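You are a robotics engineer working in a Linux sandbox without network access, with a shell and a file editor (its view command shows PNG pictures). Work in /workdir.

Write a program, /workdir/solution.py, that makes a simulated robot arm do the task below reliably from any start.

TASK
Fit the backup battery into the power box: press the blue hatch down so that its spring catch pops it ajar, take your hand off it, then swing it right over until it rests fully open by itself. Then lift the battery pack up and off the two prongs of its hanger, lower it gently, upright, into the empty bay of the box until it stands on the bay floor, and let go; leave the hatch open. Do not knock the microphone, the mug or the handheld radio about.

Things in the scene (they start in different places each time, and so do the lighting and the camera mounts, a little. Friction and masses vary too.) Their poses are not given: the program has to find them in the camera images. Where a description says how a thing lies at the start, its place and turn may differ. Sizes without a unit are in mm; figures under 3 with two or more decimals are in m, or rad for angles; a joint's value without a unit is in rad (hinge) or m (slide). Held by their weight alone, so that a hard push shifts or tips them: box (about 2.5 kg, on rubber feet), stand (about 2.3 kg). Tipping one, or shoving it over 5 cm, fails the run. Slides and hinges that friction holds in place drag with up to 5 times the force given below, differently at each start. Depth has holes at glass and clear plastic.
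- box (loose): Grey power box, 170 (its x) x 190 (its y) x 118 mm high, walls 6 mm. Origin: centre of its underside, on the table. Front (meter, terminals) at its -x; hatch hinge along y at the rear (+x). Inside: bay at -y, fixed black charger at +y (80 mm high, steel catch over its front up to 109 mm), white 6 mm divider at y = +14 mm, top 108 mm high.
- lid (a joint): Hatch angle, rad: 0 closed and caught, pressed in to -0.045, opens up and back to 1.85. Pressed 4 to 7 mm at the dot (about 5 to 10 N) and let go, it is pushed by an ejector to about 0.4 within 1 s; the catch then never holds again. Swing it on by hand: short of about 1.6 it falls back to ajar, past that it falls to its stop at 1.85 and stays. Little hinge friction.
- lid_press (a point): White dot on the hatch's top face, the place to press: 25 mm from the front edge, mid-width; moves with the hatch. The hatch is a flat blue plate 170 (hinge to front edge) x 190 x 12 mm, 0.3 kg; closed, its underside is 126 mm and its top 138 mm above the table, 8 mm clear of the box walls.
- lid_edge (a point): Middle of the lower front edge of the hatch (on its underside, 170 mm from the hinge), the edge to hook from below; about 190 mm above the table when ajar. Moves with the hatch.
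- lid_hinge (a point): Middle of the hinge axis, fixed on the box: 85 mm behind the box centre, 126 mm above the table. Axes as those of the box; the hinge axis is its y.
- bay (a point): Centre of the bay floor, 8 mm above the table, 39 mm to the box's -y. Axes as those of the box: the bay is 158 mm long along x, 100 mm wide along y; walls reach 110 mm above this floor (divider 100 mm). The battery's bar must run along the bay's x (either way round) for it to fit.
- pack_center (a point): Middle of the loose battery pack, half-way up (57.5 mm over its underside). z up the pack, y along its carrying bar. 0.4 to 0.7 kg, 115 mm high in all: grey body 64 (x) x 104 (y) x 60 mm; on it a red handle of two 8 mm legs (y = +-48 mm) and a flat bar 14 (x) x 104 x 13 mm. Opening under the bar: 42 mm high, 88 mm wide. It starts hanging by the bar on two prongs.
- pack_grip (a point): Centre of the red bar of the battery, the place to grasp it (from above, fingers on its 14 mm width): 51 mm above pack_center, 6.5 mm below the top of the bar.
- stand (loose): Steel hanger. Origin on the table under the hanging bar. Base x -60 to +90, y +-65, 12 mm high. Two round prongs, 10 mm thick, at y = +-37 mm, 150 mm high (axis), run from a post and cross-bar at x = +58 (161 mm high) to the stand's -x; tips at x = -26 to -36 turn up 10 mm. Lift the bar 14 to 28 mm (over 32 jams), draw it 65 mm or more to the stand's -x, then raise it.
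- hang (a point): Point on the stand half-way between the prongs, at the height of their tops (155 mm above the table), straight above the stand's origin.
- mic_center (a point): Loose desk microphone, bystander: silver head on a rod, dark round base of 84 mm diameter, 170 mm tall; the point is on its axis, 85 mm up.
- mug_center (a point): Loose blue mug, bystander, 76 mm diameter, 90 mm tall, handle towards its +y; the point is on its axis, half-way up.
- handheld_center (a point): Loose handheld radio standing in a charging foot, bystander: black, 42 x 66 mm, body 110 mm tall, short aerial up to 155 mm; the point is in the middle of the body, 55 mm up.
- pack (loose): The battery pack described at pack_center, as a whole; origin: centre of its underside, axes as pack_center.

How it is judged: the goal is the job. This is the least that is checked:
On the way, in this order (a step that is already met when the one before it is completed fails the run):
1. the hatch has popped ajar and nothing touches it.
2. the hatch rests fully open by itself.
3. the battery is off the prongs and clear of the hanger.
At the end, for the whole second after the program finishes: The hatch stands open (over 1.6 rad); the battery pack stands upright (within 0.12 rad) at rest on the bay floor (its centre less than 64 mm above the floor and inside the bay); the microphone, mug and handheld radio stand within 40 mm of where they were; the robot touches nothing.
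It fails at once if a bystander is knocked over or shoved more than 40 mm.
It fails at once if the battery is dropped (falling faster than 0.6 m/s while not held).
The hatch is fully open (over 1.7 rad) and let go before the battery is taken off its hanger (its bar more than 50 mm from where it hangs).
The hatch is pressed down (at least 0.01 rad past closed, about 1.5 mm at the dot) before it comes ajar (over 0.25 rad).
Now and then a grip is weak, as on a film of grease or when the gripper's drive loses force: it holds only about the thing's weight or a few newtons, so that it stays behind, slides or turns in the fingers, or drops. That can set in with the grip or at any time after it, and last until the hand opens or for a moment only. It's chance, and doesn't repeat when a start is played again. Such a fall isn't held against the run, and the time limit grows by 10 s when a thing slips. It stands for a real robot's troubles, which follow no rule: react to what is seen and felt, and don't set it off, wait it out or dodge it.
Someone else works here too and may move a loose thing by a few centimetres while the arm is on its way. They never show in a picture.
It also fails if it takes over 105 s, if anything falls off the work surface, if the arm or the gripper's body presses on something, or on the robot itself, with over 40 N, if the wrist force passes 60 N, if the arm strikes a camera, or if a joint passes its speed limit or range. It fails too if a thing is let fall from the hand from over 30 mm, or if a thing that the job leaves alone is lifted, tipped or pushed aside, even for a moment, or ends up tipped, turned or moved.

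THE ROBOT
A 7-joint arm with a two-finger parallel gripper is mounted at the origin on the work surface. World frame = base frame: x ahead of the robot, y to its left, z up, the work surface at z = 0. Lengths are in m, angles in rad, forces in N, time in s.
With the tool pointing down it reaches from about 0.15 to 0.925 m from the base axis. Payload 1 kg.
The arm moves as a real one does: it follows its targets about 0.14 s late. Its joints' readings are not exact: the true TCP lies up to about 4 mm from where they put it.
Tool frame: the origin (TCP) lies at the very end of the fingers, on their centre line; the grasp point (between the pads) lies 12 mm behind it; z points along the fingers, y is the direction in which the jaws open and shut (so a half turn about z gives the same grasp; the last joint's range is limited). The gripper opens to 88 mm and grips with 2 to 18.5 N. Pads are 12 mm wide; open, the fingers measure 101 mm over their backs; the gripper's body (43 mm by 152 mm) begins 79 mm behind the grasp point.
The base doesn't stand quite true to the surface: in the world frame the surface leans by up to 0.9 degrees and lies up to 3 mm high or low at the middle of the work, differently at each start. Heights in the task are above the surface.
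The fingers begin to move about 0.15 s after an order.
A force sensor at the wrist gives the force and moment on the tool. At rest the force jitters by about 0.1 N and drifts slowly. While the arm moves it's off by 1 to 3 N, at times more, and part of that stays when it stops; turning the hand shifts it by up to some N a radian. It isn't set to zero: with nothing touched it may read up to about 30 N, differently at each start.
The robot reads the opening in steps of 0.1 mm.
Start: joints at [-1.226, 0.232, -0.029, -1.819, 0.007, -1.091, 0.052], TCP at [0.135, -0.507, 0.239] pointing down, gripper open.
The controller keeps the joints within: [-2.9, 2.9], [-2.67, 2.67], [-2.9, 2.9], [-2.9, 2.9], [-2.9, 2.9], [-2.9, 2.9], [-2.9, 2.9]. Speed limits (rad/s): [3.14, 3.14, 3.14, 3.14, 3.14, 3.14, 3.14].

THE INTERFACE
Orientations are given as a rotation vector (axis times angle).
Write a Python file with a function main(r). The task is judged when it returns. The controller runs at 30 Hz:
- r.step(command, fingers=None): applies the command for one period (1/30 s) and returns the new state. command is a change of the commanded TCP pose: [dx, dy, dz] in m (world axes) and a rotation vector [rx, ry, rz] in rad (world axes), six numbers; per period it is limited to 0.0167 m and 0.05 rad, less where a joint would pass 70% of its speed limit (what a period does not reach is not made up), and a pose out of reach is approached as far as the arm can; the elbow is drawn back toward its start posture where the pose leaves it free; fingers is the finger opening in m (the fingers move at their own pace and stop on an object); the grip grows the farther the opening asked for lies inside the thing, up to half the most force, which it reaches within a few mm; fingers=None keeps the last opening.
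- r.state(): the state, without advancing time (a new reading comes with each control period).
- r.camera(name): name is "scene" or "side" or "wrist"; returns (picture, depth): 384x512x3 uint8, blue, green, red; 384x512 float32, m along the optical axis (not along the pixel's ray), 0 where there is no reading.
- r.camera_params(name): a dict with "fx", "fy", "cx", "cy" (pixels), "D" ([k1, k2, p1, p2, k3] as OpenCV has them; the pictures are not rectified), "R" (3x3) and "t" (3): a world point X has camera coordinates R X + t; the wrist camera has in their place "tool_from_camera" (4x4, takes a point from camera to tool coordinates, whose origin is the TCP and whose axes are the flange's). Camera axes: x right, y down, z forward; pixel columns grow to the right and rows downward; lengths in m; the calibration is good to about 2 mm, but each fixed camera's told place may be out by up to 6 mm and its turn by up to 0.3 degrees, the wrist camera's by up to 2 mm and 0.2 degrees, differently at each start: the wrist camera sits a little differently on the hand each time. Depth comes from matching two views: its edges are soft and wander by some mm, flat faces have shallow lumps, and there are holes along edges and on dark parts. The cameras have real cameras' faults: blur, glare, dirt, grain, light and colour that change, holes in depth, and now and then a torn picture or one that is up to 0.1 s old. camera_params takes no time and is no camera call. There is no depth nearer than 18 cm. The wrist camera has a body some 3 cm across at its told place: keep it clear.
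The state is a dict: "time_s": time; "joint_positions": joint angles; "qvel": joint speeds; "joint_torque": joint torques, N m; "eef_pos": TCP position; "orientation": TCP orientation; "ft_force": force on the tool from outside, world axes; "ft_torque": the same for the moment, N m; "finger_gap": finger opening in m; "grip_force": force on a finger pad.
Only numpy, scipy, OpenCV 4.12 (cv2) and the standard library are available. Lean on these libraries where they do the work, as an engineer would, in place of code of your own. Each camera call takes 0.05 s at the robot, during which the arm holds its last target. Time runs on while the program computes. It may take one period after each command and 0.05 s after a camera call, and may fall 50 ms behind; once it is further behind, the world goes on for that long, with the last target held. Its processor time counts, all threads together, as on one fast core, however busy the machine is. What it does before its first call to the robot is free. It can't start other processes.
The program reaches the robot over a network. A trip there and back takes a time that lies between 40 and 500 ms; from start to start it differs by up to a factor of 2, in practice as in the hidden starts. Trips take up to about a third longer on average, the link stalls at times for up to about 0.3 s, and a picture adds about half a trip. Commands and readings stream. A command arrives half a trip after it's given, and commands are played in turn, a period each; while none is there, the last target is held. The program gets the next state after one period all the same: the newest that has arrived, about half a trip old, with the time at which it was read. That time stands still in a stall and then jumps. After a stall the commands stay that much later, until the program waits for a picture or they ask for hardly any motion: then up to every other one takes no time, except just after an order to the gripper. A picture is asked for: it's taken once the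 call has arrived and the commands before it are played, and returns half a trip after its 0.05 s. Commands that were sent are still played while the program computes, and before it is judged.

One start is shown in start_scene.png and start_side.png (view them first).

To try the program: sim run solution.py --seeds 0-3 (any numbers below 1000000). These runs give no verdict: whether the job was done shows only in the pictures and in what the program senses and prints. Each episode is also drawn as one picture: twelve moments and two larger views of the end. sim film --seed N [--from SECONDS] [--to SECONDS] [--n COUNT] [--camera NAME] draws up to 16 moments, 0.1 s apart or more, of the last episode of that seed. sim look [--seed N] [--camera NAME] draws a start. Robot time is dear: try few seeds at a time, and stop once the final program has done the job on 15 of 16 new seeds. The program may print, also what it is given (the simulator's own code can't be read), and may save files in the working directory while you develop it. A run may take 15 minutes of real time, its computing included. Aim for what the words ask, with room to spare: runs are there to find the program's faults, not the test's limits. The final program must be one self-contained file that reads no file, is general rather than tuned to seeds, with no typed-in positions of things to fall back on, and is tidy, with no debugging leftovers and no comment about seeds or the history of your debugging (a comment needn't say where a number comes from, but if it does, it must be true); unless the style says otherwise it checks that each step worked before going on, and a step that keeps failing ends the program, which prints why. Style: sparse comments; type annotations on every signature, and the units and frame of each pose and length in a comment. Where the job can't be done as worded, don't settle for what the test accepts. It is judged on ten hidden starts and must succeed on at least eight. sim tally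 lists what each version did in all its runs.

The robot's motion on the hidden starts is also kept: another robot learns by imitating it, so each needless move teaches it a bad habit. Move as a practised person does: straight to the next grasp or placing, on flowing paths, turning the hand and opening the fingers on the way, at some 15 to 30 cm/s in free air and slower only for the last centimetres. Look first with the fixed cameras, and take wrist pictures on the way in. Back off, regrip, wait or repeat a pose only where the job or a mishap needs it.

View /workdir/start_scene.png

View /workdir/start_side.png

```bash
cd /workdir; ls -la; sim --help; sim run --help; sim look --help; sim film --help; nproc; python3 -V; pip list 2>/dev/null
```

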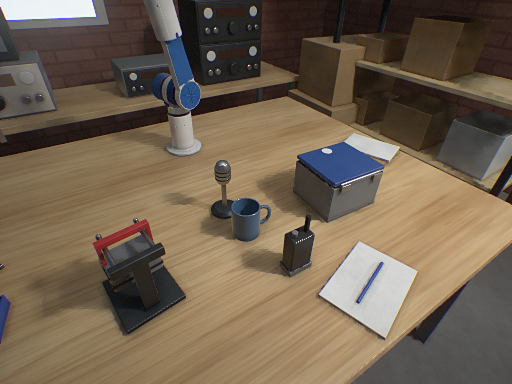

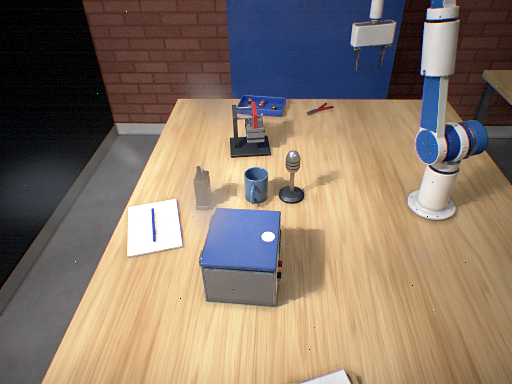

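```text
total 612
drwxr-xr-x  3 agent agent   4096 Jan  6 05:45 .
drwxr-xr-x 23 root  root    4096 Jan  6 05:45 ..
drwxr-xr-x  2 agent agent   4096 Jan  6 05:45 pics
-rw-r--r--  1 agent agent 295997 Jan  1  1970 start_scene.png
-rw-r--r--  1 agent agent 315184 Jan  1  1970 start_side.png
usage: sim [-h] {run,look,film,tally} ...

positional arguments:
  {run,look,film,tally}

options:
  -h, --help            show this help message and exit
usage: sim run [-h] [--seeds SEEDS] [--film] program

positional arguments:
  program

options:
  -h, --help     show this help message and exit
  --seeds SEEDS
  --film
usage: sim look [-h] [--seed SEED] [--camera CAMERA]

options:
  -h, --help       show this help message and exit
  --seed SEED
  --camera CAMERA
usage: sim film [-h] [--seed SEED] [--from START] [--to STOP] [--n N]
                [--camera CAMERA]

options:
  -h, --help       show this help message and exit
  --seed SEED
  --from START
  --to STOP
  --n N
  --camera CAMERA
4
Python 3.13.15
```

```bash
cd /workdir; for s in 1 2 3 4 5 6; do sim look --seed $s; done; sim look --seed 1 --camera wrist; ls pics; python3 -c "import cv2,scipy,numpy;print(cv2.__version__,scipy.__version__,numpy.__version__)"; sim tally
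```

```text
picture: /workdir/pics/look_1.png
picture: /workdir/pics/look_2.png
picture: /workdir/pics/look_3.png
picture: /workdir/pics/look_4.png
picture: /workdir/pics/look_5.png
picture: /workdir/pics/look_6.png
picture: /workdir/pics/look_7.png
look_1.png
look_2.png
look_3.png
look_4.png
look_5.png
look_6.png
look_7.png
4.12.0 1.16.1 2.3.5
no runs yet
```

```bash
cd /workdir; mkdir -p data; cat > cap.py <<'E'
import numpy as np, pickle, time, os
def main(r):
    d={}
    s=r.state(); d['state']=s
    for n in ('scene','side','wrist'):
        d[n]=[r.camera(n) for _ in range(2 if n!='wrist' else 1)]; d[n+'_p']=r.camera_params(n)
        print(n,r.state()['time_s'])
    i=len(os.listdir('/workdir/data'))
    pickle.dump(d,open(f'/workdir/data/c{i}_{int(d["scene_p"]["t"][0]*1e6)%10000}.pkl','wb'))
    print(s); print(d['scene_p'],d['side_p'],d['wrist_p'])
E
sim run cap.py --seeds 0-7 | cut -c1-2500 | head -80; ls data pics
python3 -c "
import cv2,numpy as np
im=[cv2.imread(f'pics/look_{i}.png') for i in range(1,8)]
print([i.shape for i in im])
cv2.imwrite('/tmp/a.png',np.vstack([np.hstack(im[0:3]),np.hstack(im[3:6])]))"
```

View /tmp/a.png

```text
seed 0: ran (2.38 s)
  peaks (forces smoothed over 0.04 s; joint_speed as a share of its limit): {'wrist_N': 0.01, 'joint_speed': 0.0}
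  printed:
    scene 0.3833
    side 0.8167
    wrist 1.025
    {'time_s': 0.0, 'joint_positions': array([-1.22649976,  0.23215562, -0.02862741, -1.8194425 ,  0.00759383,
           -1.09105285,  0.05210559]), 'qvel': array([-0.00085132, -0.00037889, -0.00082943,  0.00056436,  0.00014584,
            0.00111504,  0.00016014]), 'joint_torque': array([-4.75194256e-02, -1.07774819e+01, -3.57605372e-01,  6.66616705e+00,
           -2.22926165e-01,  3.23739432e-02,  6.50706982e-03]), 'eef_pos': array([ 0.13544032, -0.50714622,  0.23813832]), 'orientation': array([-2.49092987e+00,  1.91329684e+00,  1.10430024e-03]), 'ft_force': array([  5.75256855,  11.04258913, -18.49545283]), 'ft_torque': array([ 0.37735763, -0.01905035,  0.10281408]), 'grip_force': 0.0, 'finger_gap': 0.088168}
    {'fx': 292.944, 'fy': 292.98400000000004, 'cx': 257.092, 'cy': 187.996, 'D': array([-0.03299,  0.0374 ,  0.00034, -0.00014, -0.01302]), 'R': array([[ 0.56284463,  0.8264727 ,  0.01219813],
           [ 0.49718602, -0.32673062, -0.80377432],
           [-0.66031203,  0.4584648 , -0.59480925]]), 't': array([-0.30198798, -0.16924183,  1.19463959])} {'fx': 391.672, 'fy': 391.672, 'cx': 253.02800000000002, 'cy': 173.652, 'D': array([0., 0., 0., 0., 0.]), 'R': array([[-0.99853959, -0.05393126, -0.00317749],
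           [-0.03066699,  0.61425764, -0.78850941],
           [ 0.04447711, -0.78726042, -0.61501448]]), 't': array([0.53761246, 0.10339431, 1.2138146 ])} {'fx': 313.088, 'fy': 312.72800000000007, 'cx': 258.084, 'cy': 191.612, 'D': array([-5.458e-02,  6.029e-02,  8.000e-05,  9.400e-04, -1.958e-02]), 'tool_from_camera': array([[-1.11998656e-03, -9.65128116e-01, -2.61775603e-01,
             6.95702417e-02],
           [ 9.99999064e-01, -1.28657110e-03,  4.64980030e-04,
            -2.14409310e-02],
           [-7.85558224e-04, -2.61774837e-01,  9.65128653e-01,
            -1.48387199e-01],
           [ 0.00000000e+00,  0.00000000e+00,  0.00000000e+00,
             1.00000000e+00]])}
seed 1: ran (2.43 s)
  peaks (forces smoothed over 0.04 s; joint_speed as a share of its limit): {'wrist_N': 0.01, 'joint_speed': 0.0}
  printed:
    scene 0.3917
    side 0.8417
    wrist 1.0667
    {'time_s': 0.0, 'joint_positions': array([-1.22651037,  0.23151221, -0.02864901, -1.82032252,  0.00758198,
           -1.09103105,  0.05209895]), 'qvel': array([-7.67520860e-04, -3.14674055e-04,  8.05845721e-04,  3.82109633e-04,
            5.42725076e-04,  1.40241113e-03, -3.79293068e-05]), 'joint_torque': array([ 1.20480445e-01, -1.31199771e+01, -2.65242243e-01,  5.87286443e+00,
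           -2.03600028e-01,  3.19368162e-02,  6.35695478e-03]), 'eef_pos': array([ 0.13528228, -0.50673457,  0.23811828]), 'orientation': array([-2.49080782e+00,  1.91325323e+00,  1.38081823e-03]), 'ft_force': array([  1.64059862, -10.53709562,  -4.76956902]), 'ft_torque': array([ 0.03130507, -0.02476613,  0.03786231]), 'grip_force': 0.0, 'finger_gap': 0.088168}
    {'fx': 292.944, 'fy': 292.98400000000004, 'cx': 257.092, 'cy': 187.996, 'D': array([-0.03299,  0.0374 ,  0.00034, -0.00014, -0.01302]), 'R': array([[ 0.58069095,  0.81380646, -0.02273912],
           [ 0.5017647 , -0.37974976, -0.77718872],
           [-0.64111637,  0.43989677, -0.62885661]]), 't': array([-0.32106511, -0.19771068,  1.16744003])} {'fx': 391.672, 'fy': 391.672, 'cx': 253.02800000000002, 'cy': 173.652, 'D': array([0., 0., 0., 0., 0.]), 'R': array([[-0.99976403, -0.01882701,  0.0108362 ],
           [-0.01997874,  0.60108198, -0.79893761],
           [ 0.00852817, -0.79896558, -0.60131629]]), 't': array([0.5208808 , 0.10453376, 1.22545751])} {'fx': 313.088, 'fy': 312.72800000000007, 'cx': 258.084, 'cy': 191.612, 'D': array([-5.458e-02,  6.029e-02,  8.000e-05,  9.400e-04, -1.958e-02]), 'tool_from_camera': array([[-1.11998656e-03, -9.65128116e-01, -2.61775603e-01,
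             6.95699981e-02],
           [ 9.99999064e-01, -1.28657110e-03,  4.64980030e-04,
            -2.14390839e-02],
           [-7.85558224e-04, -2.61774837e-01,  9.65128653e-01,
            -1.48383254e-01],
           [ 0.00000000e+00,  0.00000000e+00,  0.00000000e+00,
             1.00000000e+00]])}
seed 2: ran (2.68 s)
  peaks (forces smoothed over 0.04 s; joint_speed as a share of its limit): {'wrist_N': 0.01, 'joint_speed': 0.0}
  printed:
    scene 0.4833
    side 1.025
    wrist 1.3083
    {'time_s': 0.0, 'joint_positions': array([-1.22648831,  0.23151354, -0.02862626, -1.82032013,  0.00759399,
           -1.09104222,  0.05210099]), 'qvel': array([ 4.50658498e-04,  7.95977856e-05,  5.62290519e-04, -1.07622224e-03,
            8.29286150e-04,  3.09513235e-04, -2.02911637e-04]), 'joint_torque': array([-8.67192038e-02, -1.30273856e+01, -3.84678471e-01,  5.88565115e+00,
           -2.24030011e-01,  3.39966320e-02, -1.13600107e-03]), 'eef_pos': array([ 0.13530736, -0.50672692,  0.23811763]), 'orientation': array([-2.49082792e+00,  1.91319613e+00,  1.38001676e-03]), 'ft_force': array([ -0.43022848,  -4.00717176, -15.87492523]), 'ft_torque': array([ 0.07096036, -0.23636925,  0.05553558]), 'grip_force': 0.0, 'finger_gap': 0.088168}
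    {'fx': 292.944, 'fy': 292.98400000000004, 'cx': 257.092, 'cy': 187.996, 'D': array([-0.03299,  0.0374 ,  0.00034, -0.00014, -0.01302]), 'R': array([[ 0.58103929,  0.81352538,  0.02387024],
           [ 0.49722962, -0.33160865, -0.8017471 ],
           [-0.64432604,  0.47771556, -0.59718657]]), 't': array([-0.33561129, -0.15563633,  1.15068736])} {'fx': 391.672, 'fy': 391.672, 'cx': 253.02800000000002, 'cy': 173.652, 'D': array([0., 0., 0., 0., 0.]), 'R': array([[-0.99801561, -0.06209036,  0.01047085],
           [-0.04619561,  0.60899706, -0.79182608],
           [ 0.04278805, -0.79073849, -0.61065687]]), 't': array([0.53301038, 0.11642428, 1.22101652])} {'fx': 313.088, 'fy': 312.72800000000007, 'cx': 258.084, 'cy': 191.612, 'D': array([-5.458e-02,  6.029e-02,  8.000e-05,  9.400e-04, -1.958e-02]), 'tool_from_camera': array([[-1.11998656e-03, -9.65128116e-01, -2.61775603e-01,
             6.95756798e-02],
           [ 9.99999064e-01, -1.28657110e-03,  4.64980030e-04,
            -2.14378565e-02],
           [-7.85558224e-04, -2.61774837e-01,  9.65128653e-01,
            -1.48378213e-01],
           [ 0.00000000e+00,  0.00000000e+00,  0.00000000e+00,
             1.00000000e+00]])}
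seed 3: ran (2.79 s)
  peaks (forces smoothed over 0.04 s; joint_speed as a share of its limit): {'wrist_N': 0.01, 'joint_speed': 0.0}
  printed:
    scene 0.5167
    side 1.1083
    wrist 1.4083
    {'time_s': 0.0, 'joint_positions': array([-1.22648458,  0.23150995, -0.0286155 , -1.8203185 ,  0.00760792,
           -1.09094626,  0.05210176]), 'qvel': array([ 9.63167733e-05,  2.25312469e-04, -1.03453388e-04,  5.21490063e-05,
            6.81252073e-06, -9.44931863e-04,  1.74539824e-04]), 'joint_torque': array([-1.62449530e-01, -1.32024715e+01, -4.57965250e-01,  5.84276569e+00,
           -2.31132852e-01,  2.99532710e-02,  7.89958256e-03]), 'eef_pos': array([ 0.13532679, -0.50675125,  0.23811943]), 'orientation': array([-2.49087038e+00,  1.91321486e+00,  1.23596640e-03]), 'ft_force': array([ 5.21516513e+00, -4.10366270e-03,  5.19973563e-01]), 'ft_torque': array([-0.00823521, -0.07226814,  0.03474548]), 'grip_force': 0.0, 'finger_gap': 0.088168}
    {'fx': 292.944, 'fy': 292.98400000000004, 'cx': 257.092, 'cy': 187.996, 'D': array([-0.03299,  0.0374 ,  0.00034, -0.00014, -0.01302]), 'R': array([[ 0.55588955,  0.83121221,  0.00854803],
           [ 0.50737065, -0.33113266, -0.79556658],
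           [-0.65845413,  0.44658416, -0.60580587]]), 't': array([-0.30386924, -0.16762089,  1.16909995])} {'fx': 391.672, 'fy': 391.672, 'cx': 253.02800000000002, 'cy': 173.652, 'D': array([0., 0., 0., 0., 0.]), 'R': array([[-0.9994319 , -0.03325486, -0.00547614],
           [-0.01623333,  0.6173851 , -0.78649356],
data:
c0_4389.pkl
c1_8935.pkl
c2_6131.pkl
c3_8013.pkl
c4_6517.pkl
c5_4584.pkl
c6_4134.pkl

pics:
look_1.png
look_2.png
look_3.png
look_4.png
look_5.png
look_6.png
look_7.png
[(384, 512, 3), (384, 512, 3), (384, 512, 3), (384, 512, 3), (384, 512, 3), (384, 512, 3), (384, 512, 3)]
```

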